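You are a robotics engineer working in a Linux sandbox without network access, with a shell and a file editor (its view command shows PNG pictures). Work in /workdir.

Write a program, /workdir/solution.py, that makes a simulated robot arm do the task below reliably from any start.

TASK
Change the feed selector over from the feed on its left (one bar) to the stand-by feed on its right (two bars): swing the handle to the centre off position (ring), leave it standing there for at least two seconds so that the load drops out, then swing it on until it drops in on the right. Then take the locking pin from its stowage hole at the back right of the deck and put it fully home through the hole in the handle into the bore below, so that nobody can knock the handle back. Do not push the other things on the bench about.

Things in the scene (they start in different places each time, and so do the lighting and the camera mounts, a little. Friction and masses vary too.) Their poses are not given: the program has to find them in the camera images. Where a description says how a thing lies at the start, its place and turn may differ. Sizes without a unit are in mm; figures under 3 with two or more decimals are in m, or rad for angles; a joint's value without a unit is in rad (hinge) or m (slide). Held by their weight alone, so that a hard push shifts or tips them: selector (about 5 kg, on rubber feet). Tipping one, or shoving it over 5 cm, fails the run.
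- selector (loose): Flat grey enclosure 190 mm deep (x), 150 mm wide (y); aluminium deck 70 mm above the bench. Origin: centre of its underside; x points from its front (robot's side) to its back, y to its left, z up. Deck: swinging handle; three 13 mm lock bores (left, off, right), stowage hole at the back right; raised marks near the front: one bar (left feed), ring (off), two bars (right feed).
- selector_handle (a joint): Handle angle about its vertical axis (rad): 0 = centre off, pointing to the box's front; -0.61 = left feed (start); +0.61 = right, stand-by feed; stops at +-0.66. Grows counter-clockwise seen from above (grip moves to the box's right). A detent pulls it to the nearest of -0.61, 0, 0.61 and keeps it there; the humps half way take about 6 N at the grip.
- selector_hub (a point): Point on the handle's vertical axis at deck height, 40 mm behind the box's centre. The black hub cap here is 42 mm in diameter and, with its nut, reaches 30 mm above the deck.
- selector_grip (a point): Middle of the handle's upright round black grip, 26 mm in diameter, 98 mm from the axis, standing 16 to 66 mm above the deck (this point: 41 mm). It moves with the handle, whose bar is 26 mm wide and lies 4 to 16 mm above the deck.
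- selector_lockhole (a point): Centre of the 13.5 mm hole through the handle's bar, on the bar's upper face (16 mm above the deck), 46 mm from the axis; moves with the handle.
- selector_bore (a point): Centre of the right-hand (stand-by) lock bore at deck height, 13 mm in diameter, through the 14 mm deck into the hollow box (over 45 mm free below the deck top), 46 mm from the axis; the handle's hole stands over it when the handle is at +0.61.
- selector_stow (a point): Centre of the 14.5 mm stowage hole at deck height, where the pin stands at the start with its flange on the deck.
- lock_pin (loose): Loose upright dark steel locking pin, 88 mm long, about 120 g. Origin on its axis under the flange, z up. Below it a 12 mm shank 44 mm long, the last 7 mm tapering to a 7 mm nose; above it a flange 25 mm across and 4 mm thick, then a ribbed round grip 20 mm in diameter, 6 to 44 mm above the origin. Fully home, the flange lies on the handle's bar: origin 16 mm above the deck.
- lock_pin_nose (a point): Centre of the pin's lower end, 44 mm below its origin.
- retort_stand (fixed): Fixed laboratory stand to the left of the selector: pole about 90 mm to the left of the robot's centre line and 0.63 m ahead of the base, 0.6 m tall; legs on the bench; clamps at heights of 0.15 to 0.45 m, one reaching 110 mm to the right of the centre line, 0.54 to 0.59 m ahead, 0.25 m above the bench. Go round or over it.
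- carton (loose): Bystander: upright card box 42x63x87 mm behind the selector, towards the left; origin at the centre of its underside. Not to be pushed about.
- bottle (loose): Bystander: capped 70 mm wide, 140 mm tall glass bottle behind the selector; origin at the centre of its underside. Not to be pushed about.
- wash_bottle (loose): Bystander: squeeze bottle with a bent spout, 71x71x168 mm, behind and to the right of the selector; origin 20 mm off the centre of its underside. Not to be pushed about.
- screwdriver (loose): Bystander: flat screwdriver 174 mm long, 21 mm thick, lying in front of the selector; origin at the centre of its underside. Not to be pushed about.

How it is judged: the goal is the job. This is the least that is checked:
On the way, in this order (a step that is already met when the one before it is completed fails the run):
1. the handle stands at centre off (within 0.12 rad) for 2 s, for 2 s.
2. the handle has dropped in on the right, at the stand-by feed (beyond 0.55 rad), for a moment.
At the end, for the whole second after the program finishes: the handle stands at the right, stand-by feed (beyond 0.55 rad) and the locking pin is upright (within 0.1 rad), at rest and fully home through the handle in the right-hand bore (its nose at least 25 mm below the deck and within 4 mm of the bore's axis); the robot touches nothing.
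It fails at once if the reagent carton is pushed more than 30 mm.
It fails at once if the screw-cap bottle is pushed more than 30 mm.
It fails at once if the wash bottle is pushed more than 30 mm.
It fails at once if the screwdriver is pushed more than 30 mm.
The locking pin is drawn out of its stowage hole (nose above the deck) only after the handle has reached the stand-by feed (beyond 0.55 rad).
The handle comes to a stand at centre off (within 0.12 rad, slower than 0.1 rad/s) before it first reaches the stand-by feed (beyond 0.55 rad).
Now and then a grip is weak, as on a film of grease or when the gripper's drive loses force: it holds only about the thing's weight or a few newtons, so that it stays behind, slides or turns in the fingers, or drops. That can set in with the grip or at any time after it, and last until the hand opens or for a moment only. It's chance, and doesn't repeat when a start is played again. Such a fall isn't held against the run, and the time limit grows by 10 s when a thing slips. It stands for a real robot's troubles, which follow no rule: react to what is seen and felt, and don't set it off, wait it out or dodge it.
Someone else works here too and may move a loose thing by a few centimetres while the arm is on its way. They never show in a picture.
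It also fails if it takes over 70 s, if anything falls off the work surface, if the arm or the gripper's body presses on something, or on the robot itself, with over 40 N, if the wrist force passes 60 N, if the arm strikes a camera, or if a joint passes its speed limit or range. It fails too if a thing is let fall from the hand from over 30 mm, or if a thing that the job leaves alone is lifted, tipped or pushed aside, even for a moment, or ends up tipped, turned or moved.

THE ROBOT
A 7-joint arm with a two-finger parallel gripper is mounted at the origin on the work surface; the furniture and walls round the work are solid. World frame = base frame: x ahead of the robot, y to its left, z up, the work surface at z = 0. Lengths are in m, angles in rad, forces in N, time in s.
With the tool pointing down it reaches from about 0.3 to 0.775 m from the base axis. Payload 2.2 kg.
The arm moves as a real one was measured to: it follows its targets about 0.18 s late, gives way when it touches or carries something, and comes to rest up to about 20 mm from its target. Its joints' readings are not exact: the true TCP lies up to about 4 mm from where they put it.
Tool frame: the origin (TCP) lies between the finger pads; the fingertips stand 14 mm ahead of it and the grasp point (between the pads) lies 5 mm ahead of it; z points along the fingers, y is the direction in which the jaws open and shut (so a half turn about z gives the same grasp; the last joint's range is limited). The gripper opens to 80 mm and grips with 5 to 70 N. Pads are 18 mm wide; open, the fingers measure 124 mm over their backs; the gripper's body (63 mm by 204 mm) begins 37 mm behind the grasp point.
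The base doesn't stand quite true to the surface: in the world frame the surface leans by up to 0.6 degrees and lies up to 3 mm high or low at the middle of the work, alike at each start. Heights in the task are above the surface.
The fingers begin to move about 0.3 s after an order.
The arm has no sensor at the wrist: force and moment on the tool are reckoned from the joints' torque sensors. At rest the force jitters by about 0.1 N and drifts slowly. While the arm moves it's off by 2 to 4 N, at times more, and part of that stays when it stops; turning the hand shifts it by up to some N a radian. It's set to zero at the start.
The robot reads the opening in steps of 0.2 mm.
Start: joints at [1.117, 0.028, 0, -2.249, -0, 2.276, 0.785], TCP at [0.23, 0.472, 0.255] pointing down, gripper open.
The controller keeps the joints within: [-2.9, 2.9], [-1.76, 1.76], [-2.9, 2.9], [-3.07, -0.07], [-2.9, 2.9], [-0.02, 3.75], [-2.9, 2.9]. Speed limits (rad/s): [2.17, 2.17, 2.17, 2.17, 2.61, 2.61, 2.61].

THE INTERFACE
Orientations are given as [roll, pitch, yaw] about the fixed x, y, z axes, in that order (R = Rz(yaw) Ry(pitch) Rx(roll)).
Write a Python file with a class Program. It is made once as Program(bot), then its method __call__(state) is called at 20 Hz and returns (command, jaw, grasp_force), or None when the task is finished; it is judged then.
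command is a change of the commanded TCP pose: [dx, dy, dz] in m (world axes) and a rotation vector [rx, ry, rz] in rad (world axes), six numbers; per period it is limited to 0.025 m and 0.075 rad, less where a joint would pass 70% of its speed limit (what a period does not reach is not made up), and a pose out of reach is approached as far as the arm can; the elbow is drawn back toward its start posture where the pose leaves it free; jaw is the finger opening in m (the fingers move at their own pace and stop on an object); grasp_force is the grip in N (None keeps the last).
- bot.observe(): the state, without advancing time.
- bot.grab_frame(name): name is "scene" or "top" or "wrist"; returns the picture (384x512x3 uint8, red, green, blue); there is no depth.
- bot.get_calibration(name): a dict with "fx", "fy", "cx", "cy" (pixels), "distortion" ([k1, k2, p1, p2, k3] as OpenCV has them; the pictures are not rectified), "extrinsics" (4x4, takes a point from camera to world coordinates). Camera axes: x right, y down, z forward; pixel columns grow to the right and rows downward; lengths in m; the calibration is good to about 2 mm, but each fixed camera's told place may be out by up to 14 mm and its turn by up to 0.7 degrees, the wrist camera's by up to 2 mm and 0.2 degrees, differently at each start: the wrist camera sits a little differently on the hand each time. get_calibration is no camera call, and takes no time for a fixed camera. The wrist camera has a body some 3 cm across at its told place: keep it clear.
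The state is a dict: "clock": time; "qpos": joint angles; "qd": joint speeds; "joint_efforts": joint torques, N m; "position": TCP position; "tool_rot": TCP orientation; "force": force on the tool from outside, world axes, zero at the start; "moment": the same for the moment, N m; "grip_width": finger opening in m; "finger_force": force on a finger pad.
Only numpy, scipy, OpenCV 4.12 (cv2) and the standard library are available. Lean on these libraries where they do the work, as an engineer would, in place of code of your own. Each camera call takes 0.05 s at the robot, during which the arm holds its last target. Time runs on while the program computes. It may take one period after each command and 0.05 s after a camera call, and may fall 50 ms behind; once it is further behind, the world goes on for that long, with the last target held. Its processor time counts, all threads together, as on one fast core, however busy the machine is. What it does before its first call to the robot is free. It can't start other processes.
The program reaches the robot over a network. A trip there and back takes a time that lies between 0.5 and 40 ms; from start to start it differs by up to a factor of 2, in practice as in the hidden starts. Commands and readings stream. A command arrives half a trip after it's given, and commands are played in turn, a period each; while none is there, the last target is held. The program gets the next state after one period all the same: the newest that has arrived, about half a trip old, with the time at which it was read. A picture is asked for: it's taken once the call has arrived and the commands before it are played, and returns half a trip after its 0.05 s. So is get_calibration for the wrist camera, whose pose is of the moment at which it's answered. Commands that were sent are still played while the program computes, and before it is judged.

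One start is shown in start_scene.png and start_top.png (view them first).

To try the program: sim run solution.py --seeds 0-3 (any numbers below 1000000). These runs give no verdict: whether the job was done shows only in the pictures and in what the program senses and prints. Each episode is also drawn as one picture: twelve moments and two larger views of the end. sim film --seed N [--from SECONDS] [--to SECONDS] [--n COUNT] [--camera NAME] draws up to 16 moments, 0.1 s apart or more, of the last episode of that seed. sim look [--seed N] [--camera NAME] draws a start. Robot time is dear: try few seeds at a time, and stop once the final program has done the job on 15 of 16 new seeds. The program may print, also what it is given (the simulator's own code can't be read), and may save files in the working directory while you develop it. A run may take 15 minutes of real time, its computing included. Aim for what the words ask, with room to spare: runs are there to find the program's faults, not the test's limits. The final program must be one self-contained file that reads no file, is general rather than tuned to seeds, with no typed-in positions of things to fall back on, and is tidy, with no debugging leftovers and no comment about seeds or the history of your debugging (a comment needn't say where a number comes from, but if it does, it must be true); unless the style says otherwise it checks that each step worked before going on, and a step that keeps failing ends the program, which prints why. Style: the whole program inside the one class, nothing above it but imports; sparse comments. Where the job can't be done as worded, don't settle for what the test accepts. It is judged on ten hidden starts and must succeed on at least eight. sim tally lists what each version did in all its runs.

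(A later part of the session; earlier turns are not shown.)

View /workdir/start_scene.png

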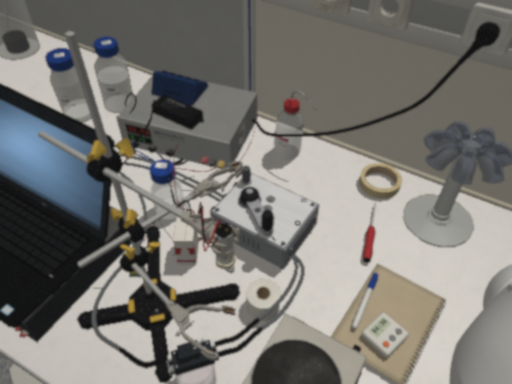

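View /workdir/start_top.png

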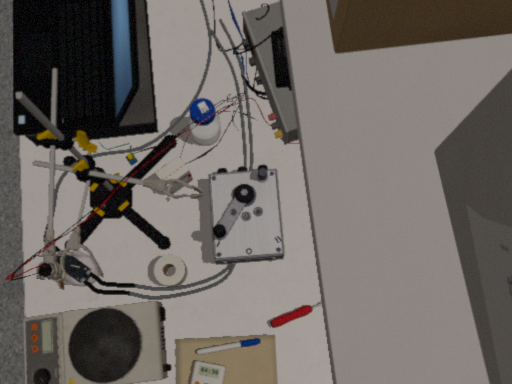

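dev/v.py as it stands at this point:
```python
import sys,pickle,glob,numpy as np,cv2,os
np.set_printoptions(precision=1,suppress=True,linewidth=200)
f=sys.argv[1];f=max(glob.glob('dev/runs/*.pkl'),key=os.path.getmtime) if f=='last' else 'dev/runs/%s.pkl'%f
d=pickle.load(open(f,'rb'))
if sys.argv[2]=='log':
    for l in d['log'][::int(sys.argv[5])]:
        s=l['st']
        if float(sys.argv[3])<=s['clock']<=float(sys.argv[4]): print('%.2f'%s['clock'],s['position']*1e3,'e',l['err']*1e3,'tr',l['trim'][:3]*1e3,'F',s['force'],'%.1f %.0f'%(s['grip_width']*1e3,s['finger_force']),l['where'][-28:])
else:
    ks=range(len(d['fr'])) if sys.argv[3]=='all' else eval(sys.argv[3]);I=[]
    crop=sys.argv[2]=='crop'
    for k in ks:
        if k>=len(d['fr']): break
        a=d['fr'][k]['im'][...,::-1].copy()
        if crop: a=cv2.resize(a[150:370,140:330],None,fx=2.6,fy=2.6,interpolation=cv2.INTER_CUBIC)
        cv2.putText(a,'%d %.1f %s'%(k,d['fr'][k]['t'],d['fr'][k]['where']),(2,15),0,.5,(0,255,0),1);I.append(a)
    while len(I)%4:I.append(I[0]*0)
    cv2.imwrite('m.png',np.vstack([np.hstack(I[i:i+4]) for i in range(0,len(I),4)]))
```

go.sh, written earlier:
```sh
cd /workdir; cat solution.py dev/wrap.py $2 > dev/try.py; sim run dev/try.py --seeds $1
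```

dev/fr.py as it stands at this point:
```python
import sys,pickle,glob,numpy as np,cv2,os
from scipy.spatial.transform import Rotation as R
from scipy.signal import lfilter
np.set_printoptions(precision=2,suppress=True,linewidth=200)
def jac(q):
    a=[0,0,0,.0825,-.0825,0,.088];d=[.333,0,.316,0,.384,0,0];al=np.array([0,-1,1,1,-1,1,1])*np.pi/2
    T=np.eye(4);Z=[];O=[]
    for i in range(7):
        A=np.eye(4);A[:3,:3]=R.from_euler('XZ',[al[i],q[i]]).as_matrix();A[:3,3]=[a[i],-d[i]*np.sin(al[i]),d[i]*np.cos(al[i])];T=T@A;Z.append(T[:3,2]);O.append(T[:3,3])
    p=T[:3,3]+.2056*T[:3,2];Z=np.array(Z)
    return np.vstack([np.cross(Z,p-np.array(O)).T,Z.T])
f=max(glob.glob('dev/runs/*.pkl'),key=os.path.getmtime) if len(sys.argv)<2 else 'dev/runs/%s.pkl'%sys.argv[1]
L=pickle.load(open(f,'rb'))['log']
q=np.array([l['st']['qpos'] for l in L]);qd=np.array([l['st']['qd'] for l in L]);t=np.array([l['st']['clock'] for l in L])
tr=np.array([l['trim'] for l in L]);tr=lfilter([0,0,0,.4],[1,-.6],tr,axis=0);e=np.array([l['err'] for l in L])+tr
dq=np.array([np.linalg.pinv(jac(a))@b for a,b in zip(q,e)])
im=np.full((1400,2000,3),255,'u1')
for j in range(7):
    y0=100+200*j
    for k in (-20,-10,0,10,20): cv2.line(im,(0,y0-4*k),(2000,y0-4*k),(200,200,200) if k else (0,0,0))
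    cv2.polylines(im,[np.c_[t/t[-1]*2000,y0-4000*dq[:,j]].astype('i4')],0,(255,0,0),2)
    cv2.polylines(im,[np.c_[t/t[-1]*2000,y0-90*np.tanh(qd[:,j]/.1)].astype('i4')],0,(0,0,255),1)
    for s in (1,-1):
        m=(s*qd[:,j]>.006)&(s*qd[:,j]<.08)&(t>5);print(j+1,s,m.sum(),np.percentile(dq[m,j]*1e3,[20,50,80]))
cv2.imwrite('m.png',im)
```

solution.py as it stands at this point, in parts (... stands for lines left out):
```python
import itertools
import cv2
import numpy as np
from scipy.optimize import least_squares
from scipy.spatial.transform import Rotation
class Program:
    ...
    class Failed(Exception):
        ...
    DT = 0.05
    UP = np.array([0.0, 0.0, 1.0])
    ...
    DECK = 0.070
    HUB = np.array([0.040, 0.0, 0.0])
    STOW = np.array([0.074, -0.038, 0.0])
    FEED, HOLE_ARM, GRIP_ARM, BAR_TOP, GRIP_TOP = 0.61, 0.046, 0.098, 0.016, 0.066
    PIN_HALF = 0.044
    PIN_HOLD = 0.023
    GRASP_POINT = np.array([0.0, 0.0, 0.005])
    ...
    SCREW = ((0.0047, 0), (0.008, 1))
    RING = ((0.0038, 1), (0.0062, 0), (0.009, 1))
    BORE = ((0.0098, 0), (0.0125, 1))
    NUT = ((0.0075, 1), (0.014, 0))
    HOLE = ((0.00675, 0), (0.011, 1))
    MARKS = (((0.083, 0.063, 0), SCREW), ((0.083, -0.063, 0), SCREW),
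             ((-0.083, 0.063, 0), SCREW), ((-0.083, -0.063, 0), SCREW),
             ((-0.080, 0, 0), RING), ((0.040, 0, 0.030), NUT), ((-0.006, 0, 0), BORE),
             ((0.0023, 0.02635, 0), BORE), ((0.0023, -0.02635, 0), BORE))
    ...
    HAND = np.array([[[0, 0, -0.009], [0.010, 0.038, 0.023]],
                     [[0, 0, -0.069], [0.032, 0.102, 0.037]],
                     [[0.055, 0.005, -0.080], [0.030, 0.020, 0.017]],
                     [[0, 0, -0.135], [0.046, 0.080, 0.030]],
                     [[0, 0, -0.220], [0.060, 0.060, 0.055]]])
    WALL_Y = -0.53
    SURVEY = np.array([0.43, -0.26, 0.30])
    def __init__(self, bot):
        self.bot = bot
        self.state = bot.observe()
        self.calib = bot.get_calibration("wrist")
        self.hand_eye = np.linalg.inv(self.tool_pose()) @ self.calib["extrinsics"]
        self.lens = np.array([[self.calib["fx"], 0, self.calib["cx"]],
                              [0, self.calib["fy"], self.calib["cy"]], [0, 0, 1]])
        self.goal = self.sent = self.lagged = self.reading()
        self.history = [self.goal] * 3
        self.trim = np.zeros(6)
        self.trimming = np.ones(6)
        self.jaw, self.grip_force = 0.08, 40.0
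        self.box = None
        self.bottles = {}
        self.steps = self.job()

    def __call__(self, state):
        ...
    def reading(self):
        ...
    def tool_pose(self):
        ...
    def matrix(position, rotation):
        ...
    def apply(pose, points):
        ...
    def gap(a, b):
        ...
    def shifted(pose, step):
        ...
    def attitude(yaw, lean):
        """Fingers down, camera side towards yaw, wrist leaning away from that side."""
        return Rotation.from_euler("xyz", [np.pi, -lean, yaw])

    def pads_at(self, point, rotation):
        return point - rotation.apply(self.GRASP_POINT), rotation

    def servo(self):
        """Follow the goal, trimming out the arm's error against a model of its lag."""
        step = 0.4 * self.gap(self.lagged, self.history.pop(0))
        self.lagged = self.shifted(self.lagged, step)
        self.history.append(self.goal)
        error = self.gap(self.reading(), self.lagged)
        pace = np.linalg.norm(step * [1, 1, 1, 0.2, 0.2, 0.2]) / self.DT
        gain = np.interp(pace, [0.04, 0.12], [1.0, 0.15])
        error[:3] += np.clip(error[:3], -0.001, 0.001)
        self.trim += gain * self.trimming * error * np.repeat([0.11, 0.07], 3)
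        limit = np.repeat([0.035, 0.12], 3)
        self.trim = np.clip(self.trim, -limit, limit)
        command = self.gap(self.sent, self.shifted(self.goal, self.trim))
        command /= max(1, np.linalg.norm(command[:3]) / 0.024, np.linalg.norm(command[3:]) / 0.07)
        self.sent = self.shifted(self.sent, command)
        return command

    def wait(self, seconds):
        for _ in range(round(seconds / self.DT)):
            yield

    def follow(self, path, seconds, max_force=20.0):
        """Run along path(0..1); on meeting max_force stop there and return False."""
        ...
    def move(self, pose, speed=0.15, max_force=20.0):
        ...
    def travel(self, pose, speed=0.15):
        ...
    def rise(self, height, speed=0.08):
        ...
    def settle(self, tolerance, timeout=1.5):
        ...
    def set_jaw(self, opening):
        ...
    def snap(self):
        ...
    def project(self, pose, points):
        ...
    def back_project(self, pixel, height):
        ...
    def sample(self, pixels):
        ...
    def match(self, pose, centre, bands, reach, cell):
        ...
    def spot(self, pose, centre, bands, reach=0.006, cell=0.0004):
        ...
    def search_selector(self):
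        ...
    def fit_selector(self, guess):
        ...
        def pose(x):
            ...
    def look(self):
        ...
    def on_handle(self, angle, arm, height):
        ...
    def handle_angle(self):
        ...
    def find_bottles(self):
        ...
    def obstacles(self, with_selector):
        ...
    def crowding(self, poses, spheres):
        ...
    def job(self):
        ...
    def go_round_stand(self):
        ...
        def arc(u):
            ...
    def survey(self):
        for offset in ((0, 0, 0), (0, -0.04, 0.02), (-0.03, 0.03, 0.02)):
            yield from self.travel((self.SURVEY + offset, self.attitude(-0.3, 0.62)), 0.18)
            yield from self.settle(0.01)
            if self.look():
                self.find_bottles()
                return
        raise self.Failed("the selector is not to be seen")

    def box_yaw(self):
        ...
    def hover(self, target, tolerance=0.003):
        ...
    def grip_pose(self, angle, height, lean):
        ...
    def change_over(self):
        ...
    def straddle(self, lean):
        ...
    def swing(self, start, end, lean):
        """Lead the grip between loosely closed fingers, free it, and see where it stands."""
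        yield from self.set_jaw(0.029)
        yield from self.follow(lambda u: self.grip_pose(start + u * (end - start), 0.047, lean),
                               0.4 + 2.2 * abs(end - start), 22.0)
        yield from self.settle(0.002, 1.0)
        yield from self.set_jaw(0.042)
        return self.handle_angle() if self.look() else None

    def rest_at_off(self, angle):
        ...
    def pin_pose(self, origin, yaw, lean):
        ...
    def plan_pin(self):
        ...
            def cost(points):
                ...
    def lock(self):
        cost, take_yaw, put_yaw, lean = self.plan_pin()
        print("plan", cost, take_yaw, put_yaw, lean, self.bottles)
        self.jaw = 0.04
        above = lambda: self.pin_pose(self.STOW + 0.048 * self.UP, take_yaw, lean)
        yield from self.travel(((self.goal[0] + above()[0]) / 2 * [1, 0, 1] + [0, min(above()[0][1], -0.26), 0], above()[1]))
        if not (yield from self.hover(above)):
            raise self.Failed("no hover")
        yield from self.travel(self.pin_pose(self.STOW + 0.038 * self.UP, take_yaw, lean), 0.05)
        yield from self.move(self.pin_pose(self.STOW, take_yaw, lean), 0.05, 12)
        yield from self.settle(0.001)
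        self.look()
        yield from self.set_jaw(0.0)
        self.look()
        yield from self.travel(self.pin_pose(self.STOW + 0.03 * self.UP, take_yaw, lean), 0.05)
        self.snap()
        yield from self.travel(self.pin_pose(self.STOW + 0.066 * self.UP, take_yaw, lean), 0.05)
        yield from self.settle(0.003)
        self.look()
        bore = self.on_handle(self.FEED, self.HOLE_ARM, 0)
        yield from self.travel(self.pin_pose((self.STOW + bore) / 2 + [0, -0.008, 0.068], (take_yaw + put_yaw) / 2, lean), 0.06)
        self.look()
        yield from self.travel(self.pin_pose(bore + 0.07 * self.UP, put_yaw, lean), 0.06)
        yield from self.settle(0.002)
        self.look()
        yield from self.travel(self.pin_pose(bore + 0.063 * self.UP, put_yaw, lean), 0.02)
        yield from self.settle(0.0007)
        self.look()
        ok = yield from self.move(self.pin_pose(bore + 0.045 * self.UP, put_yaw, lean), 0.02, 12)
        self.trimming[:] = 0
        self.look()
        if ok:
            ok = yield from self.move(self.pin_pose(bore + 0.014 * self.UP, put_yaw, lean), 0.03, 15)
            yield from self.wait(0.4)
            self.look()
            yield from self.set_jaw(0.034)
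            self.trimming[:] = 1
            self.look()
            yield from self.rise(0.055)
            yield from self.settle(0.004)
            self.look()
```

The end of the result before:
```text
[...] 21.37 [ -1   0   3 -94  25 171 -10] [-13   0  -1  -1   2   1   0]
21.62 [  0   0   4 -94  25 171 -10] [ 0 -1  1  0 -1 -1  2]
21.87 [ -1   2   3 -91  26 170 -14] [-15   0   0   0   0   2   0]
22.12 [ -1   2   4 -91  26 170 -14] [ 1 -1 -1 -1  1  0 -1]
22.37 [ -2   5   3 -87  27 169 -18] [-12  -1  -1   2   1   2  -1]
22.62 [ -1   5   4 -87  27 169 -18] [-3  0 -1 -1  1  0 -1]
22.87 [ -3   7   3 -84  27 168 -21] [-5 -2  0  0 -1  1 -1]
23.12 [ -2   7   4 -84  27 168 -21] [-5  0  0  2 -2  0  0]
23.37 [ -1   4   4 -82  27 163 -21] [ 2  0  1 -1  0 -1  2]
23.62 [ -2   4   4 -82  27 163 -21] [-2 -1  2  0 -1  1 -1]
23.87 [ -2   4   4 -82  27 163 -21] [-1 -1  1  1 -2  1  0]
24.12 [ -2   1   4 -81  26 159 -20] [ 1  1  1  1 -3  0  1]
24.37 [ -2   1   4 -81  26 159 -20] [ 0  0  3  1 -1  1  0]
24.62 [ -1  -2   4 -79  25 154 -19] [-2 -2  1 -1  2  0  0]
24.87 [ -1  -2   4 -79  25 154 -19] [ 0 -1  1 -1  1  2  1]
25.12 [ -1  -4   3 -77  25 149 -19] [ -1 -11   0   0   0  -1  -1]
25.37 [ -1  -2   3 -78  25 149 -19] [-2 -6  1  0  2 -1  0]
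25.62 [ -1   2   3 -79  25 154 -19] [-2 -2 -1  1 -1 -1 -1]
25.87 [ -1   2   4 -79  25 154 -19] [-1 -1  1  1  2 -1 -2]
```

```bash
cd /workdir; cat > dev/fr3.py <<'E'
exec(open('dev/fr.py').read().split("f=max")[0])
L=pickle.load(open(max(glob.glob('dev/runs/*.pkl'),key=os.path.getmtime),'rb'))['log']
q=np.array([l['st']['qpos'] for l in L]);qd=np.array([l['st']['qd'] for l in L]);t=np.array([l['st']['clock'] for l in L])
tr=np.array([l['trim'] for l in L]);tr=lfilter([0,1],[1],tr,axis=0);e=np.array([l['err'] for l in L])+tr
J=np.array([jac(a) for a in q]);dq=np.array([np.linalg.pinv(j)@b for j,b in zip(J,e)])
F=np.array([np.r_[l['st']['force'],l['st']['moment']] for l in L])
w=np.array([l['where'] for l in L])
ok=(t>5)&np.array(['swing/follow' not in x for x in w])&(np.abs(qd[:,[1,3,5]]).max(1)<.12)&~((t>20.6)&(t<22))
for j in (1,3,4,5,6):
    m=ok&(abs(qd[:,j])>.008)
    A=np.c_[-np.einsum('nk,nk->n',J[:,:3,j],e[:,:3]),-np.einsum('nk,nk->n',J[:,3:,j],e[:,3:]),np.sign(qd[:,j]),qd[:,j],np.ones(len(t))][m]
    x=np.linalg.lstsq(A,dq[m,j],rcond=None)[0];r1=np.std(A@x-dq[m,j])
    x2=np.linalg.lstsq(A[:,2:],dq[m,j],rcond=None)[0]
    print(j+1,m.sum(),np.round(x*[1,1,1e3,1,1e3],2),round(r1*1e3,1),'| diag',np.round(x2*[1e3,1,1e3],2),round(np.std(A[:,2:]@x2-dq[m,j])*1e3,1))
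Kq=np.array([40,30,50,25,35,25,10.]);Kx=np.array([750,750,750,15,15,15.])
for KX in (Kx,np.array([400,400,400,15,15,15.])):
  tau=dq*Kq+np.einsum('nkj,nk->nj',J,e*KX)
  for j in range(7):
    for s in (1,-1):
        m=ok&(s*qd[:,j]>.008)
        if m.sum(): print(j+1,s,m.sum(),np.percentile(tau[m,j],[10,50,90]),end='  ')
    print()
E
python3 dev/fr3.py
```

```text
2 131 [-2.05  0.18 18.58  0.14  7.21] 7.6 | diag [21.38  0.14  4.13] 8.3
4 147 [ 1.43  0.02 18.9   0.27 14.36] 8.4 | diag [16.33  0.24 11.42] 8.5
5 189 [-16.01   0.04   8.38   0.04   2.01] 3.4 | diag [8.55 0.05 0.69] 4.9
6 81 [ 4.71 -0.87  3.43  0.22 -9.77] 5.9 | diag [ 11.3    0.27 -19.43] 6.5
7 168 [-0.    0.26 24.71  0.04 -3.18] 4.4 | diag [21.25  0.04 -2.35] 4.5
1 1 63 [-0.46 -0.22  4.  ]  1 -1 124 [-0.87  0.33  1.11]  
2 1 55 [-1.15  1.38  3.55]  2 -1 76 [-3.88 -2.23 -1.09]  
3 1 128 [-1.19 -0.66  0.76]  3 -1 59 [-1.59 -0.48  0.74]  
4 1 47 [3.25 4.73 5.44]  4 -1 100 [-2.03 -0.73  0.28]  
5 1 13 [0.1  0.23 0.39]  5 -1 176 [-0.89 -0.2  -0.01]  
6 1 68 [-0.14  0.28  1.12]  6 -1 13 [-1.74 -0.61 -0.4 ]  
7 1 151 [0.3  0.34 0.45]  7 -1 17 [-0.64 -0.53 -0.45]  
1 1 63 [-0.54 -0.16  2.71]  1 -1 124 [-0.62  0.37  0.72]  
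2 1 55 [-0.45  1.25  2.49]  2 -1 76 [-2.43 -1.49 -0.81]  
3 1 128 [-1.11 -0.53  0.56]  3 -1 59 [-1.31 -0.43  0.57]  
4 1 47 [2.02 2.96 3.53]  4 -1 100 [-1.42 -0.62  0.03]  
5 1 13 [0.15 0.28 0.36]  5 -1 176 [-0.76 -0.22 -0.02]  
6 1 68 [-0.09  0.24  0.66]  6 -1 13 [-1.47 -1.04 -0.64]  
7 1 151 [0.3  0.34 0.45]  7 -1 17 [-0.64 -0.53 -0.45]
```

```bash
cd /workdir; cat > dev/s1.py <<'E'
import numpy as np,itertools
rng=np.random.default_rng(0)
N=300
dl=.017*rng.uniform(.75,1.35,N);b=rng.normal(0,.006,N);tau=rng.uniform(.11,.24,N);m=tau**2*rng.uniform(.2,.5,N);amp=rng.choice([.004,.01,.04,.1,.2],N)*rng.choice([-1,1],N)
def run(fr,w,ki,kp,lead,al,boost):
    q=np.zeros(N);v=q*0;lag=q*0;H=[q*0]*3;I=-b*.5;U=[q*0]*2;phi=q*0;g0=q*0;E=[]
    for k in range(160):
        u=np.clip((k%80)/20,0,1);u=u*u*(3-2*u);g=amp*u if k<80 else amp*(1-.5*u)
        st=.4*(H.pop(0)-lag);lag=lag+st;H.append(g);e=lag-q
        gain=np.interp(abs(st)/.05*.45,[.03,.1],[1,.15])
        I=I+ki*gain*(e+np.clip(e,-.002,.002)*boost)
        phi+=al*(fr*.017*np.tanh(((g-g0)/.05*.3+e-lead*(v-st/.05))/w)-phi);g0=g
        U.append(g+I+phi+kp*e);uu=U.pop(0);uu=U[0]
        for _ in range(25):
            f=uu+b-q-tau*v;vn=v+.002*f/m;v=np.sign(vn)*np.maximum(abs(vn)-.002*dl/m,0);q=q+.002*v
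        E.append(abs(e))
    E=np.array(E)*1e3;ph=np.arange(160)%80
    return [np.percentile(E[(ph>=a)&(ph<c)],90).round(1) for a,c in((5,25),(28,36),(36,48),(48,80))]
R=[]
for p in itertools.product((0,.7,.9,1.1),(.001,.003),(.03,.06,.11),(0,.5,1),(0,.1,.2),(.6,),(1,)):
    if p[0]==0 and (p[1]>.001 or p[4]): continue
    R.append((run(*p),p))
R.sort(key=lambda r:np.dot(r[0],[.3,1,1,1]))
for r in R[:14]+[r for r in R if r[1][0]==0]: print(*r[0],r[1])
E
python3 dev/s1.py
```

```text
4.3 1.6 1.2 0.8 (1.1, 0.001, 0.11, 1, 0.1, 0.6, 1)
4.4 1.6 1.2 0.8 (1.1, 0.001, 0.11, 1, 0.2, 0.6, 1)
4.4 1.6 1.3 0.9 (1.1, 0.001, 0.11, 0.5, 0, 0.6, 1)
3.7 1.7 1.5 0.9 (1.1, 0.001, 0.11, 1, 0, 0.6, 1)
5.5 1.6 1.2 0.8 (1.1, 0.001, 0.11, 0.5, 0.1, 0.6, 1)
5.7 1.7 1.3 0.8 (1.1, 0.001, 0.11, 0.5, 0.2, 0.6, 1)
5.4 1.8 1.5 0.9 (1.1, 0.001, 0.11, 0, 0, 0.6, 1)
4.1 1.9 1.5 1.2 (1.1, 0.001, 0.06, 1, 0, 0.6, 1)
5.0 1.8 1.6 1.0 (0.9, 0.001, 0.11, 1, 0, 0.6, 1)
7.5 1.6 1.3 0.8 (1.1, 0.001, 0.11, 0, 0.1, 0.6, 1)
6.1 1.7 1.6 0.9 (0.9, 0.001, 0.11, 0.5, 0, 0.6, 1)
4.5 2.0 1.5 1.2 (1.1, 0.001, 0.06, 1, 0.1, 0.6, 1)
5.2 2.0 1.4 1.1 (1.1, 0.001, 0.06, 0.5, 0, 0.6, 1)
6.1 1.9 1.6 0.9 (0.9, 0.001, 0.11, 1, 0.1, 0.6, 1)
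13.6 5.0 4.2 2.0 (0, 0.001, 0.11, 1, 0, 0.6, 1)
16.0 5.0 4.6 2.3 (0, 0.001, 0.11, 0.5, 0, 0.6, 1)
16.7 6.2 5.4 4.2 (0, 0.001, 0.11, 0, 0, 0.6, 1)
15.6 10.0 6.8 4.7 (0, 0.001, 0.06, 1, 0, 0.6, 1)
19.3 11.5 6.8 4.9 (0, 0.001, 0.06, 0.5, 0, 0.6, 1)
25.1 14.1 6.1 4.9 (0, 0.001, 0.06, 0, 0, 0.6, 1)
16.0 13.4 11.2 7.4 (0, 0.001, 0.03, 1, 0, 0.6, 1)
20.4 17.7 13.9 8.2 (0, 0.001, 0.03, 0.5, 0, 0.6, 1)
28.0 21.7 18.0 8.8 (0, 0.001, 0.03, 0, 0, 0.6, 1)
```

```bash
cd /workdir; python3 - <<'E'
s=open('solution.py').read()
a=s.index('    def servo(self):');b=s.index('    def wait(self')
s=s[:a]+'''    def jacobian(self):
        frame, axes, pivots = np.eye(4), [], []
        for (a, d, twist), q in zip(self.LINKS, self.state["qpos"]):
            twist *= np.pi / 2
            frame = frame @ self.matrix([a, -d * np.sin(twist), d * np.cos(twist)],
                                        Rotation.from_euler("XZ", [twist, q]))
            axes.append(frame[:3, 2])
            pivots.append(frame[:3, 3])
        return np.hstack([np.cross(axes, self.state["position"] - np.array(pivots)), axes]).T

    def servo(self):
        """Follow the goal: PI on the error against a model of the lag, plus a push over joint friction."""
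        wanted = self.gap(self.history[-1], self.goal) / self.DT
        step = 0.4 * self.gap(self.lagged, self.history.pop(0))
        self.lagged = self.shifted(self.lagged, step)
        self.history.append(self.goal)
        error = self.gap(self.reading(), self.lagged) * self.firmness
        pace = np.linalg.norm(step * [1, 1, 1, 0.2, 0.2, 0.2]) / self.DT
        gain = np.interp(pace, [0.03, 0.10], [1.0, 0.15])
        self.trim += 0.09 * gain * self.trimming * (error + np.clip(error, -0.0008, 0.0008))
        limit = np.repeat([0.03, 0.12], 3)
        self.trim = np.clip(self.trim, -limit, limit)

        jacobian = self.jacobian()
        surplus = (jacobian @ self.state["qd"] - step / self.DT) * self.firmness
        drive = np.linalg.pinv(jacobian, 0.02) @ (0.3 * wanted + error - 0.06 * surplus)
        self.push += 0.6 * (self.STICTION * np.tanh(drive / 0.0012) - self.push)

        offset = self.trim + 0.7 * gain * error + jacobian @ self.push
        command = self.gap(self.sent, self.shifted(self.goal, offset))
        command /= max(1, np.linalg.norm(command[:3]) / 0.02, np.linalg.norm(command[3:]) / 0.06)
        self.sent = self.shifted(self.sent, command)
        return command

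'''+s[b:]
s=s.replace('''        self.trimming = np.ones(6)
''','''        self.trimming, self.firmness = 1.0, np.ones(6)
        self.push = np.zeros(7)
''')
s=s.replace('''    WALL_Y =''','''    # The arm's links (a, d, twist in quarter turns) and each joint's dead band.
    LINKS = ((0, 0.333, 0), (0, 0, -1), (0, 0.316, 1), (0.0825, 0, 1), (-0.0825, 0.384, -1), (0, 0, 1),
             (0.088, 0, 1))
    STICTION = np.array([0.004, 0.016, 0.004, 0.016, 0.007, 0.012, 0.014])
    WALL_Y =''')
s=s.replace('''        yield from self.follow(lambda u: self.grip_pose(start + u * (end - start), 0.047, lean),
                               0.4 + 2.2 * abs(end - start), 22.0)
''','''        self.trimming = 0.2
        yield from self.follow(lambda u: self.grip_pose(start + u * (end - start), 0.047, lean),
                               0.4 + 2.2 * abs(end - start), 22.0)
        self.trimming = 1.0
''')
s=s.replace("self.STOW + 0.048 * self.UP, take","self.STOW + [-0.03, 0, 0.09], take")
s=s.replace('''        yield from self.travel(self.pin_pose(self.STOW + 0.038 * self.UP, take_yaw, lean), 0.05)
''','''        yield from self.travel(self.pin_pose(self.STOW + 0.042 * self.UP, take_yaw, lean), 0.08)
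        yield from self.settle(0.002)
        self.snap()
''')
s=s.replace("self.trimming[:] = 0","self.firmness[:] = 0").replace("self.trimming[:] = 1","self.firmness[:] = 1")
s=s.replace("self.attitude(-0.3, 0.62)), 0.18)","self.attitude(-0.3, 0.62)), 0.16)")
open('solution.py','w').write(s)
E
bash dev/go.sh 1;python3 dev/v.py last img 'range(6,22)'; python3 dev/v.py last log 4 70 4
```

View /workdir/m.png

```text
seed 1: ran (31.26 s, 0.83 s of it while the program computed)
  peaks (forces smoothed over 0.04 s; joint_speed as a share of its limit): {'wrist_N': 14.13, 'joint_speed': 0.71}
  printed:
    0 5.5 look True 7 [ 542.2 -184.1   70.1] [ 0.01  -0.01   0.157] w 79.9
       angle -0.6030479613357038
    1 8.8 look True 4 [ 538.5 -181.4   68.8] [ 0.007 -0.014  0.161] w 59.9
       angle -0.6008830508956959
    2 10.5 look True 4 [ 540.6 -185.6   70.3] [ 0.009 -0.03   0.16 ] w 59.9
       angle -0.6068264852312554
    3 15.2 look True 4 [ 540.3 -187.2   71.7] [ 0.012 -0.011  0.154] w 42.0
       angle -0.0009953236984723613
    4 17.6 look True 5 [ 544.7 -191.7   73.8] [ 0.009 -0.03   0.151] w 42.0
       angle 0.009727708359829102
    5 21.5 look True 4 [ 541.4 -184.8   68.9] [ 0.042 -0.013  0.154] w 42.0
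       angle 0.6273567611965662
    6 25.7 look True 7 [ 540.8 -185.7   69. ] [ 0.012 -0.008  0.153] w 59.9
    plan 0.28621031743278746 -0.8000000000000003 -1.8 0.0 {'wash': array([ 0.65681045, -0.44465661,  0.133     ]), 'glass': array([ 0.76820923, -0.15216845,  0.13      ])}
    7 29.6 look False 7 [ 540.8 -185.7   69. ] [ 0.012 -0.008  0.153] w 40.0
    Stopped at 29.6 s: no hover
    saved 2146857
seed 1 drawn, picture: /workdir/pics/film_4_1.png
1 run
4.02 [ 283.3 -136.1  317.6] e [ 3.3 -7.7  0.3  2.  -7.7 -1.9] tr [ 1.2 -3.   3.6] F [-8.7  4.5 -1.2] 79.9 0 survey/travel/move/follow
4.22 [ 307.5 -159.1  322.2] e [ 3.8 -4.8 -7.3  9.7 10.8  7.9] tr [ 1.4 -3.4  3.2] F [-8.8  2.5 -2. ] 79.9 0 survey/travel/move/follow
4.42 [ 336.3 -183.7  320. ] e [ 5.9 -5.2 -9.   9.1 11.1  4.6] tr [ 1.7 -3.6  2.7] F [-10.3   2.4  -2.3] 79.9 0 survey/travel/move/follow
4.62 [ 368.2 -208.5  315.2] e [ 6.1 -6.4 -8.3  4.1  9.   0.9] tr [ 2.1 -4.   2.2] F [-9.8  2.4 -1. ] 79.9 0 survey/travel/move/follow
4.82 [ 396.6 -234.3  309.6] e [ 6.  -3.5 -6.2 -6.1  8.7  7.6] tr [ 2.5 -4.3  1.8] F [-8.2  3.3 -0.9] 79.9 0 survey/travel/move/follow
5.02 [ 419.5 -253.1  304. ] e [ 2.6 -0.6 -3.1 -6.3  7.4  9.5] tr [ 2.7 -4.5  1.5] F [-8.3  1.8 -0.9] 79.9 0 survey/settle
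5.22 [ 430.6 -261.7  299.9] e [-1.7  2.6  0.3  3.3  1.5  9.8] tr [ 2.4 -3.8  1.3] F [-8.2  3.7  0.4] 79.9 0 survey/settle
5.42 [ 429.8 -261.3  296.4] e [ 0.1  1.4  3.6  1.6 -8.8  5.7] tr [ 2.  -2.8  2.5] F [-7.9  3.2  0.8] 79.9 0 survey/settle
6.00 [ 432.  -257.4  300. ] e [-2.  -2.6 -0.   0.5  0.5 -4.9] tr [ 1.6 -3.1  3.4] F [-9.7  1.7 -1. ] 79.9 0 ver/hover/travel/move/follow
6.20 [ 429.7 -257.1  296.3] e [ 2.2  1.  -0.4 -5.  -6.5  8.2] tr [ 1.4 -3.5  3. ] F [-10.    2.1   0.5] 79.9 0 ver/hover/travel/move/follow
6.40 [ 431.7 -245.7  280.2] e [  6.9   3.6   1.5 -12.6 -15.2  15.1] tr [ 1.8 -3.2  3.1] F [-11.6   1.   -0.1] 67.6 0 ver/hover/travel/move/follow
6.60 [ 443.4 -223.   260.1] e [  5.6   2.4  -0.6 -11.8 -16.5  22.6] tr [ 2.2 -3.1  3.2] F [-6.8  1.3 -1.8] 60.2 0 ver/hover/travel/move/follow
6.80 [ 454.3 -205.3  242.6] e [  7.   10.1  -9.1   7.7 -21.8  48.9] tr [ 2.6 -2.7  2.9] F [-7.   0.5 -1.3] 59.9 0 ver/hover/travel/move/follow
7.00 [ 466.4 -184.6  226.8] e [  6.8  14.1 -18.7  20.3 -14.5  67.5] tr [ 3.  -1.9  2. ] F [-5.   0.2 -0.1] 59.9 0 ver/hover/travel/move/follow
7.20 [ 476.  -161.   206.4] e [  6.9  10.5 -18.8  20.1 -11.2  53.5] tr [ 3.4 -1.2  0.9] F [-8.1 -1.  -2.2] 59.9 0 ver/hover/travel/move/follow
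7.40 [ 485.6 -149.8  195.4] e [  2.5  10.1 -18.9  13.9   1.5  42.5] tr [ 3.9  0.1 -1.6] F [-7.6 -1.2 -1. ] 59.9 0 change_over/hover/settle
7.60 [ 487.8 -146.8  186.2] e [  1.3   9.2 -11.9   7.    0.2  26.5] tr [ 4.8  3.9 -7.3] F [-7.8 -0.6 -0.6] 59.9 0 change_over/hover/settle
7.80 [ 487.8 -138.7  174.6] e [ 1.4  1.4 -0.5 -5.3 -6.3  3.2] tr [ 5.6  5.9 -9.1] F [-5.6 -1.  -0.6] 59.9 0 change_over/hover/settle
8.00 [ 489.4 -138.9  175.7] e [-0.1  1.6 -1.7 -2.6  4.3  6.2] tr [ 6.   6.  -9.3] F [-5.5 -0.5 -1.5] 59.9 0 change_over/hover/settle
8.20 [ 490.5 -140.5  177. ] e [-1.2  3.2 -3.   3.4  9.   5.4] tr [  5.2   7.6 -10.8] F [-5.2 -0.4  0. ] 59.9 0 change_over/hover/settle
8.40 [ 484.9 -135.9  170.7] e [  4.4  -1.3   3.3 -11.6 -12.    2.8] tr [  6.4   7.5 -10. ] F [-5.9 -0.9 -0.4] 59.9 0 change_over/hover/settle
8.60 [ 491.3 -143.1  177.7] e [-2.   5.9 -3.7  8.6 10.8  7.2] tr [  6.8   8.7 -10.3] F [-7.4  0.3 -1.5] 59.9 0 change_over/hover/settle
8.80 [ 486.6 -136.9  171.2] e [  2.7  -0.4   2.8 -10.5 -12.7   1.8] tr [  6.6  10.2 -10.8] F [-6.3 -0.  -1. ] 59.9 0 /straddle/travel/move/follow
9.12 [ 487.3 -134.5  173. ] e [ 1.6 -2.5 -0.3 -2.2 -3.7  1.3] tr [ 8.1  8.3 -9.8] F [-8.5 -0.1 -2.6] 59.9 0 /straddle/travel/move/follow
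9.32 [ 486.8 -137.1  170. ] e [-0.5  1.7 -5.5  5.4 -5.   0.2] tr [  7.7   8.8 -11.5] F [-6.4  0.6  0.3] 59.9 0 ge_over/straddle/move/follow
9.53 [ 482.7 -133.3  159. ] e [ 2.5 -1.4  0.2  0.4 -8.3 -2.6] tr [  8.7   8.4 -11.9] F [-6.3 -0.3 -1. ] 59.9 0 ge_over/straddle/move/follow
9.72 [ 487.  -137.3  156.8] e [-1.8  2.7 -7.2  5.9 11.2  8.6] tr [  8.8   8.7 -13.3] F [-6.7  1.1  0.3] 59.9 0 ge_over/straddle/move/follow
9.93 [ 487.  -138.3  143.3] e [-1.6  3.9 -7.   5.2  3.2  5.5] tr [  8.2   9.6 -15. ] F [-7.9 -0.3 -0.8] 59.9 0 ge_over/straddle/move/follow
10.12 [ 485.4 -135.6  127.8] e [ 0.1  1.3 -3.2  2.   0.4  4.2] tr [  8.   10.3 -16.3] F [-6.8 -0.8 -0.7] 59.9 0 change_over/straddle/settle
10.32 [ 485.7 -134.1  118.3] e [-0.1 -0.2  1.8 -5.9  0.6  1.6] tr [  8.   10.5 -16.2] F [-5.8 -1.  -1.2] 59.9 0 change_over/straddle/settle
10.65 [ 484.9 -133.5  116.4] e [ 0.6 -0.8  3.1 -7.2 -1.8 -1.1] tr [  8.3  10.1 -14.9] F [-5.3 -1.  -1. ] 59.9 0 /straddle/travel/move/follow
10.85 [ 486.5 -135.1  117.5] e [-0.4 -0.5  2.2 -5.7  1.4  1.1] tr [  8.5   9.5 -13.6] F [-5.7  0.7 -2.2] 59.9 0 ange_over/swing/set_jaw/wait
11.05 [ 491.  -140.   120.9] e [-4.   2.3 -0.6 -0.3 10.4  7.5] tr [  7.   10.4 -13.7] F [-5.2  0.7 -2.9] 59.9 0 ange_over/swing/set_jaw/wait
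11.25 [ 485.9 -133.9  116.8] e [ 1.3 -4.1  3.6 -8.5 -2.6 -3.5] tr [  6.6   9.7 -12.7] F [-5.2 -1.7 -2.8] 56.5 0 ange_over/swing/set_jaw/wait
11.45 [ 487.3 -138.1  119. ] e [-0.1  0.1  1.4 -3.1  1.9  2.5] tr [  7.3   8.4 -11.3] F [-5.9 -0.5 -3.3] 37.7 0 ange_over/swing/set_jaw/wait
11.65 [ 489.4 -140.6  121.4] e [-2.2  2.6 -1.  -1.6  4.7  4.7] tr [  6.2  10.  -12. ] F [-4.7 -2.4 -2.7] 29.1 0 ange_over/swing/set_jaw/wait
11.85 [ 487.8 -137.2  120.5] e [-0.6 -0.8 -0.1  0.8  2.2 -6.8] tr [  5.9  10.  -12.1] F [-3.7 -3.6 -2.8] 29.1 1 change_over/swing/follow
12.05 [ 486.8 -138.2  119.6] e [-0.1 -1.   0.7 -1.4 -1.8 -0.2] tr [  5.9   9.9 -12. ] F [-3.7 -3.2 -2.6] 29.1 1 change_over/swing/follow
12.25 [ 486.1 -138.3  119.1] e [-1.2 -5.   1.1  4.5 -2.6 -9.8] tr [  5.8   9.6 -11.9] F [-3.3 -2.7 -1.9] 29.1 1 change_over/swing/follow
12.45 [ 480.2 -142.8  115.7] e [  2.3  -7.4   4.3  -3.3 -14.7  -8.2] tr [  5.8   9.1 -11.6] F [-5.5 -0.1 -2.2] 29.1 0 change_over/swing/follow
12.65 [ 477.  -150.   115.8] e [  3.   -9.1   4.1  -7.7 -17.7 -14.7] tr [  6.1   8.6 -11.3] F [-9.7  7.4 -3.2] 29.1 3 change_over/swing/follow
12.85 [ 475.  -154.7  115.6] e [  3.4 -14.2   4.1  -8.9 -17.8 -19.6] tr [  6.3   7.9 -11.1] F [-11.5  10.4  -0.3] 29.1 5 change_over/swing/follow
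13.05 [ 471.9 -162.6  115.3] e [  5.9 -16.    4.2  -8.5 -19.3 -18.7] tr [  6.6   6.9 -10.8] F [-13.3  10.4   2.4] 29.1 6 change_over/swing/follow
13.25 [ 469.1 -177.3  115.8] e [  8.8  -9.8   3.6  -0.9 -17.8  -9.9] tr [  7.1   6.1 -10.5] F [-9.5  5.1 -2.4] 29.1 1 change_over/swing/follow
13.45 [ 479.4 -203.1  122.9] e [-1.  10.1 -3.5 13.3  2.9 13.2] tr [  7.3   6.4 -10.6] F [-7.3  0.7 -0.2] 29.1 1 change_over/swing/follow
13.65 [ 479.9 -194.7  119.1] e [-1.1 -0.9  0.3 -3.5 -3.  -8.8] tr [  6.4   8.1 -11.4] F [-5.1 -3.2  0.1] 29.1 1 change_over/swing/settle
13.85 [ 478.5 -196.4  119.4] e [ 0.3  0.5 -0.   1.   1.5  8.1] tr [  6.4   7.3 -10.9] F [-5.5  2.3 -3.6] 29.1 0 change_over/swing/settle
14.05 [ 479.2 -201.4  121. ] e [-0.4  5.4 -1.7 16.6  7.8  2.2] tr [  6.3   9.4 -11.8] F [-6.3  0.9 -2.9] 29.1 0 change_over/swing/settle
14.25 [ 477.7 -193.4  118.2] e [ 1.2 -2.6  1.1 -6.8 -6.3 -4.6] tr [  6.6   9.3 -11.6] F [-5.3 -2.2  0.4] 29.1 1 change_over/swing/settle
14.45 [ 479.2 -197.5  120.5] e [-0.3  1.5 -1.2  2.9  1.3  5.6] tr [  7.    9.  -11.6] F [-7.2  1.7 -3.8] 29.1 0 change_over/swing/settle
14.65 [ 478.9 -195.9  119.4] e [-0.1 -0.1 -0.1  2.2 -0.3 -3.7] tr [  6.5   9.7 -12.2] F [-5.7 -0.8 -0.9] 29.1 1 ange_over/swing/set_jaw/wait
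14.85 [ 477.8 -195.8  118. ] e [ 1.1 -0.2  1.3 -4.1 -3.1  4. ] tr [  7.2   9.1 -11.4] F [-6.3  2.1 -3.1] 29.5 0 ange_over/swing/set_jaw/wait
15.05 [ 481.8 -200.2  122.3] e [-2.9  4.2 -3.  14.9 10.1  0.1] tr [  6.3  10.7 -12.3] F [-7.6  0.2 -2.7] 41.3 0 ange_over/swing/set_jaw/wait
15.38 [ 475.5 -192.5  116. ] e [  3.4  -3.5   3.4  -8.3 -10.9  -1.2] tr [  6.7  10.  -11.8] F [-6.  -0.3 -3.2] 42.0 0 change_over/rest_at_off/wait
15.57 [ 479.4 -197.5  120. ] e [-0.5  1.5 -0.6  2.   0.3  5.6] tr [  7.4   9.7 -11.2] F [-7.2  0.  -4.7] 42.0 0 change_over/rest_at_off/wait
15.78 [ 479.8 -194.3  119.6] e [-1.  -1.7 -0.3 -1.8 -1.2 -6.1] tr [  6.4  10.2 -12. ] F [-6.8 -1.1 -3.7] 42.0 0 change_over/rest_at_off/wait
15.97 [ 476.6 -192.4  117.2] e [ 2.2 -3.6  2.2 -5.1 -4.7 -4.4] tr [  7.3   8.1 -10.9] F [-8.9  0.8 -4.5] 42.0 0 change_over/rest_at_off/wait
16.18 [ 481.8 -205.5  123.6] e [-2.9  9.5 -4.2 14.2 13.8 17.6] tr [  6.9  10.5 -11.9] F [-7.8 -2.3 -1.9] 42.0 0 change_over/rest_at_off/wait
16.38 [ 477.5 -191.   116.8] e [  1.4  -5.    2.5  -8.2  -7.  -13.1] tr [  6.5  10.9 -12. ] F [-6.7 -4.6  0.7] 42.0 1 change_over/rest_at_off/wait
16.57 [ 478.3 -196.   119.5] e [ 0.5 -0.  -0.2  3.7  1.4  4.9] tr [  7.3   9.2 -11.2] F [-7.9  0.9 -2.6] 42.0 0 change_over/rest_at_off/wait
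16.77 [ 481.  -200.3  121.5] e [-2.1  4.3 -2.1  7.2  6.   3.3] tr [  6.3  11.3 -12.4] F [-7.  -1.6 -1.3] 42.0 0 change_over/rest_at_off/wait
16.98 [ 475.8 -189.3  115.4] e [  3.1  -6.7   3.9 -13.6 -12.2 -14.7] tr [  7.    9.7 -11.3] F [-6.2 -0.9 -3. ] 42.0 0 change_over/rest_at_off/wait
17.18 [ 480.9 -200.7  122. ] e [-2.   4.7 -2.7 11.   8.2 10.7] tr [  7.3   9.7 -11.3] F [-7.3  2.2 -2.3] 42.0 0 change_over/rest_at_off/wait
17.38 [ 479.1 -194.5  118.6] e [-0.2 -1.5  0.7 -5.6 -3.2 -5.4] tr [  6.3  10.9 -12.1] F [-5.1 -0.4 -2.8] 42.0 0 change_over/rest_at_off/wait
17.57 [ 476.5 -192.3  117.2] e [ 2.4 -3.7  2.2 -4.2 -6.  -5.7] tr [  7.5   8.9 -10.8] F [-6.5  1.9 -3.1] 42.0 0 change_over/rest_at_off/wait
18.15 [ 483.  -203.6  123.8] e [-4.2  7.6 -4.5 13.  12.6 14.4] tr [  6.3  11.  -12.2] F [-7.1  2.2 -1.9] 42.0 0 ange_over/swing/set_jaw/wait
18.35 [ 476.  -189.8  115.9] e [  2.8  -6.2   3.5 -12.2 -10.8 -13. ] tr [  6.2  10.8 -12. ] F [-4.5 -2.3  1.1] 41.5 1 ange_over/swing/set_jaw/wait
18.55 [ 478.6 -198.7  120.3] e [ 0.2  2.7 -1.   6.8  3.7  7.9] tr [  7.1   9.9 -11.4] F [-7.8  0.7 -2.6] 29.7 0 ange_over/swing/set_jaw/wait
18.75 [ 480.2 -197.3  120.3] e [-1.3  1.3 -1.  -0.2  1.9  0.6] tr [  6.6  11.1 -12.1] F [-5.6 -4.  -0.8] 29.1 1 change_over/swing/follow
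18.95 [ 480.2 -196.9  119.9] e [ 1.8 -4.   2.2 -3.4  0.1 -7.7] tr [  6.7  10.8 -11.9] F [-6.2 -1.  -3.3] 29.1 0 change_over/swing/follow
19.15 [ 483.2 -205.7  122.5] e [ 0.3  0.1  0.2 -0.3  6.1  5.2] tr [  6.7  10.8 -11.9] F [-9.4  1.9 -2.5] 29.1 2 change_over/swing/follow
19.35 [ 483.7 -206.6  122.4] e [ 1.5 -5.7  0.3  2.5  3.3 -9.5] tr [  6.8  10.5 -11.8] F [-10.1   3.   -2. ] 29.1 2 change_over/swing/follow
19.55 [ 485.  -211.8  122.1] e [  2.9  -8.9   0.6  -1.   -1.6 -11.8] tr [  7.   10.  -11.8] F [-12.3   4.3  -0.1] 29.1 3 change_over/swing/follow
19.75 [ 487.5 -219.5  121.7] e [  4.3 -10.4   1.   -6.2  -4.4 -13.9] tr [  7.3   9.4 -11.7] F [-13.6   4.3  -0.4] 29.1 3 change_over/swing/follow
19.95 [ 491.7 -232.3  121.7] e [ 5.  -6.3  1.  -7.8 -4.8 -6.6] tr [  7.6   8.9 -11.6] F [-7.4  0.5 -4.1] 29.1 0 change_over/swing/follow
20.15 [ 502.2 -250.8  125.6] e [-0.5  4.8 -2.8  2.5  4.7  8.7] tr [  7.7   9.  -11.7] F [-7.3 -0.4 -3.7] 29.1 0 change_over/swing/follow
20.35 [ 505.3 -250.7  124. ] e [ 0.6 -0.5 -1.2 -2.2  0.2  1. ] tr [  7.7   9.1 -11.9] F [-8.2 -1.2 -3.1] 29.1 0 change_over/swing/follow
20.55 [ 507.1 -251.5  123.1] e [ 1.1 -2.3 -0.2 -1.5 -1.5 -0.5] tr [  8.3   8.3 -12.1] F [-7.3 -0.6 -3.3] 29.1 0 change_over/swing/settle
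20.75 [ 509.1 -254.1  123.7] e [-0.4 -0.3 -0.8 -1.9 -0.   0.4] tr [  8.3   7.7 -12.6] F [-7.5 -0.1 -3.1] 29.1 1 change_over/swing/settle
20.95 [ 508.5 -253.9  122. ] e [ 0.2 -0.5  0.9 -2.9 -1.3 -1.3] tr [  8.3   7.4 -12.6] F [-7.  -1.3 -2.3] 29.1 0 ange_over/swing/set_jaw/wait
21.15 [ 508.4 -254.2  121.7] e [ 0.4 -0.2  1.1 -1.9 -1.3 -0.9] tr [  8.6   7.2 -11.8] F [-6.3 -1.  -2.8] 29.3 0 ange_over/swing/set_jaw/wait
21.35 [ 509.1 -256.4  123. ] e [-0.4  2.  -0.2  3.2  2.4  3.9] tr [  8.5   8.  -11.8] F [-6.5 -0.3 -3.1] 41.3 0 ange_over/swing/set_jaw/wait
21.67 [ 508.3 -252.9  121.3] e [ 0.4 -1.5  1.6 -4.1 -2.7 -3.8] tr [  8.4   8.2 -11.4] F [-5.6 -1.4 -1.8] 42.0 0 change_over/set_jaw/wait
21.87 [ 509.1 -255.7  122.8] e [-0.3  1.3  0.   3.1  1.9  2.9] tr [  8.6   7.8 -10.7] F [-6.6  0.5 -2.2] 42.0 0 change_over/set_jaw/wait
22.07 [ 510.6 -258.   124.4] e [-1.8  3.6 -1.5  4.9  5.2  5.3] tr [  7.6   9.6 -11.7] F [-6.6 -1.2 -2.3] 49.7 0 change_over/set_jaw/wait
22.27 [ 507.3 -250.8  120. ] e [ 1.4 -3.6  2.9 -7.5 -6.  -7.5] tr [  7.8   9.  -11. ] F [-6.3 -1.4 -2.3] 59.7 0 change_over/set_jaw/wait
22.47 [ 511.  -260.1  125.6] e [-2.3  5.7 -2.8 10.6  8.5 10.2] tr [  7.7   9.4 -10.9] F [-7.1  0.4 -3. ] 59.9 0 ange_over/travel/move/follow
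22.67 [ 510.5 -255.1  123.5] e [-1.7  0.7  2.7 -2.4  1.4 -2.7] tr [  6.5  11.3 -11.6] F [-7.  -1.  -1.5] 59.9 0 ange_over/travel/move/follow
22.87 [ 510.6 -247.   130.1] e [ -1.8  -7.4  11.9 -11.    4.4 -17.8] tr [  6.2  10.5 -10.1] F [-5.3  1.4 -3.9] 59.9 0 ange_over/travel/move/follow
23.07 [ 512.1 -252.8  155.7] e [ -3.3  -1.6   5.   -8.4  13.5 -15.5] tr [ 5.8 10.1 -9.5] F [-7.4  2.3 -1.7] 59.9 0 survey/travel/move/follow
23.27 [ 509.9 -254.5  170. ] e [ -1.9   0.1   0.1   1.    6.9 -13.7] tr [ 5. 10. -9.] F [-5.2  1.1 -3.1] 59.9 0 survey/travel/move/follow
23.47 [ 504. -255.  180.] e [ -4.2  -0.1   4.6  -5.4   7.5 -18. ] tr [ 4.6 10.  -8.7] F [-4.9  1.4 -4. ] 59.9 0 survey/travel/move/follow
23.67 [ 492.2 -258.6  210.1] e [ -8.3   2.4   1.  -10.4  34.5 -25.5] tr [ 4.2 10.1 -8.5] F [-5.7  0.6 -4.4] 59.9 0 survey/travel/move/follow
23.87 [ 474.5 -258.8  246. ] e [-10.3   1.2  -2.4  -9.8  48.  -57.1] tr [ 3.6 10.2 -8.7] F [-6.1 -0.1 -3.3] 59.9 0 survey/travel/move/follow
24.07 [ 458.8 -257.1  263.3] e [-12.9  -1.8  10.5  -1.4  37.5 -94.2] tr [ 2.9 10.2 -8.4] F [-7.4  0.5 -4.5] 59.9 0 survey/travel/move/follow
24.27 [ 447.  -255.9  272. ] e [ -13.3   -3.9   21.9    4.    19.1 -105.2] tr [ 2.1  9.9 -7.3] F [-7.8  2.  -2. ] 59.9 0 survey/settle
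24.47 [ 439.6 -256.3  275.4] e [ -9.1  -3.6  23.8   4.5   5.  -91.1] tr [-1.3  8.6  0.2] F [-8.2  2.  -4.2] 59.9 0 survey/settle
24.67 [ 437.4 -259.5  287.4] e [ -7.3  -0.5  12.5   3.4   1.7 -34.8] tr [-4.5  7.6  6.7] F [-7.2  3.3 -3.2] 59.9 0 survey/settle
24.87 [ 435.8 -261.3  293. ] e [ -5.8   1.3   7.    3.7   5.5 -24. ] tr [-7.   8.2 10. ] F [-7.8  2.8 -2.7] 59.9 0 survey/settle
25.07 [ 435.1 -259.2  291.6] e [ -5.1  -0.8   8.4   2.9   1.3 -27.5] tr [-9.3  8.2 13.1] F [-7.4  2.1 -2.4] 59.9 0 survey/settle
25.27 [ 433.7 -259.8  293.2] e [ -3.7  -0.2   6.8   6.1  -0.9 -24.3] tr [-11.1   7.7  16.1] F [-7.1  3.3 -2.1] 59.9 0 survey/settle
25.47 [ 432.2 -261.3  296.6] e [ -2.2   1.3   3.4   3.9   1.9 -16.7] tr [-12.3   8.3  18.1] F [-7.3  3.4 -2.8] 59.9 0 survey/settle
25.67 [ 431.9 -259.9  297.6] e [ -1.9  -0.1   2.4   2.9   1.8 -14.8] tr [-13.3   8.7  19.3] F [-7.   2.8 -2.9] 59.9 0 survey/settle
26.05 [ 430.9 -259.8  297.6] e [ -0.8  -0.2   2.3   4.1   0.5 -11. ] tr [-14.    8.4  20.4] F [-6.3  2.9 -2.7] 59.9 0 lock/travel/move/follow
26.25 [ 431.7 -258.7  298.7] e [  3.5  -1.3  -2.4   4.4  23.7 -21.8] tr [-13.7   8.3  20.7] F [-7.7  2.9 -3.5] 59.7 0 lock/travel/move/follow
26.45 [ 440.2 -256.   296. ] e [  7.7  -4.   -8.8  -0.6  40.6 -34.5] tr [-13.3   8.1  20.3] F [-9.7  1.7 -1.4] 43.1 0 lock/travel/move/follow
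26.65 [ 456.1 -254.2  283.1] e [  9.2  -5.8  -8.2  -6.7  47.7 -37.2] tr [-12.8   7.7  19.8] F [-9.2  1.8  0.7] 40.0 0 lock/travel/move/follow
26.85 [ 475.6 -253.9  267.5] e [  8.1  -6.1  -5.6 -14.9  48.6 -28.6] tr [-12.3   7.4  19.4] F [-9.2  2.4  0.5] 40.0 0 lock/travel/move/follow
27.05 [ 494.1 -255.2  253.6] e [  5.1  -4.8  -2.7 -16.6  42.2 -18.1] tr [-11.9   7.   19.1] F [-8.9  3.4  0.1] 40.0 0 lock/travel/move/follow
27.25 [ 508.5 -256.3  242.9] e [ -0.8  -3.7   1.9 -14.2  26.6  -7.1] tr [-11.9   6.5  19.2] F [-7.9  3.2 -0.9] 40.0 0 ock/hover/travel/move/follow
27.45 [ 515.3 -258.8  237.7] e [ -0.    1.9   1.8 -14.5  17.6   4. ] tr [-12.4   6.3  20.2] F [-9.5  3.3 -1.4] 40.0 0 ock/hover/travel/move/follow
27.65 [ 530.9 -248.7  233.6] e [  3.5   1.7  -7.7 -12.7  20.    3.5] tr [-12.2   6.5  19.9] F [-9.6  2.9  0.5] 40.0 0 ock/hover/travel/move/follow
27.85 [ 554.7 -234.3  217.2] e [  4.7   0.5  -9.  -12.4  21.3   1.6] tr [-11.9   6.6  19.4] F [-8.4  4.2  1. ] 40.0 0 ock/hover/travel/move/follow
28.05 [ 578.6 -221.5  195.8] e [  1.6  -1.3  -2.4 -13.4  16.8   0.9] tr [-11.7   6.5  19.1] F [-6.9  3.1  0.4] 40.0 0 lock/hover/settle
28.25 [ 590.1 -216.2  182. ] e [ -2.   -2.4   5.7 -16.7   7.8   3.9] tr [-12.2   5.7  20.2] F [-6.2  3.7 -0.8] 40.0 0 lock/hover/settle
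28.45 [ 592.6 -219.5  187.4] e [-3.3  1.5 -0.4 -6.  12.2  4.7] tr [-13.7   5.8  21.4] F [-6.4  2.5 -1.5] 40.0 0 lock/hover/settle
28.65 [ 589.5 -219.3  189.8] e [-0.1  1.3 -2.9 -6.7  1.   4.1] tr [-14.4   6.6  20. ] F [-5.5  2.5 -0.2] 40.0 0 lock/hover/settle
28.85 [ 584.6 -217.8  178.4] e [  4.7  -0.2   8.5  -9.8 -16.4   3.4] tr [-12.8   6.8  21.6] F [-7.3  3.4 -1.8] 40.0 0 lock/hover/settle
29.05 [ 599.  -221.1  194.7] e [-9.6  3.1 -7.8 10.7 31.8 -1. ] tr [-14.3   7.7  21.9] F [-5.8  4.8 -1.4] 40.0 0 lock/hover/settle
29.25 [ 589.5 -217.3  194.5] e [-0.2 -0.7 -7.6 -5.4 -3.4  1. ] tr [-16.8   8.2  17.3] F [-6.1  4.9  1.6] 40.0 0 lock/hover/settle
29.45 [ 580.1 -218.7  169.3] e [  9.3   0.7  17.6 -10.  -28.2   5.1] tr [-13.3   7.9  21.2] F [-9.7  3.1 -1.8] 40.0 0 lock/hover/settle
```

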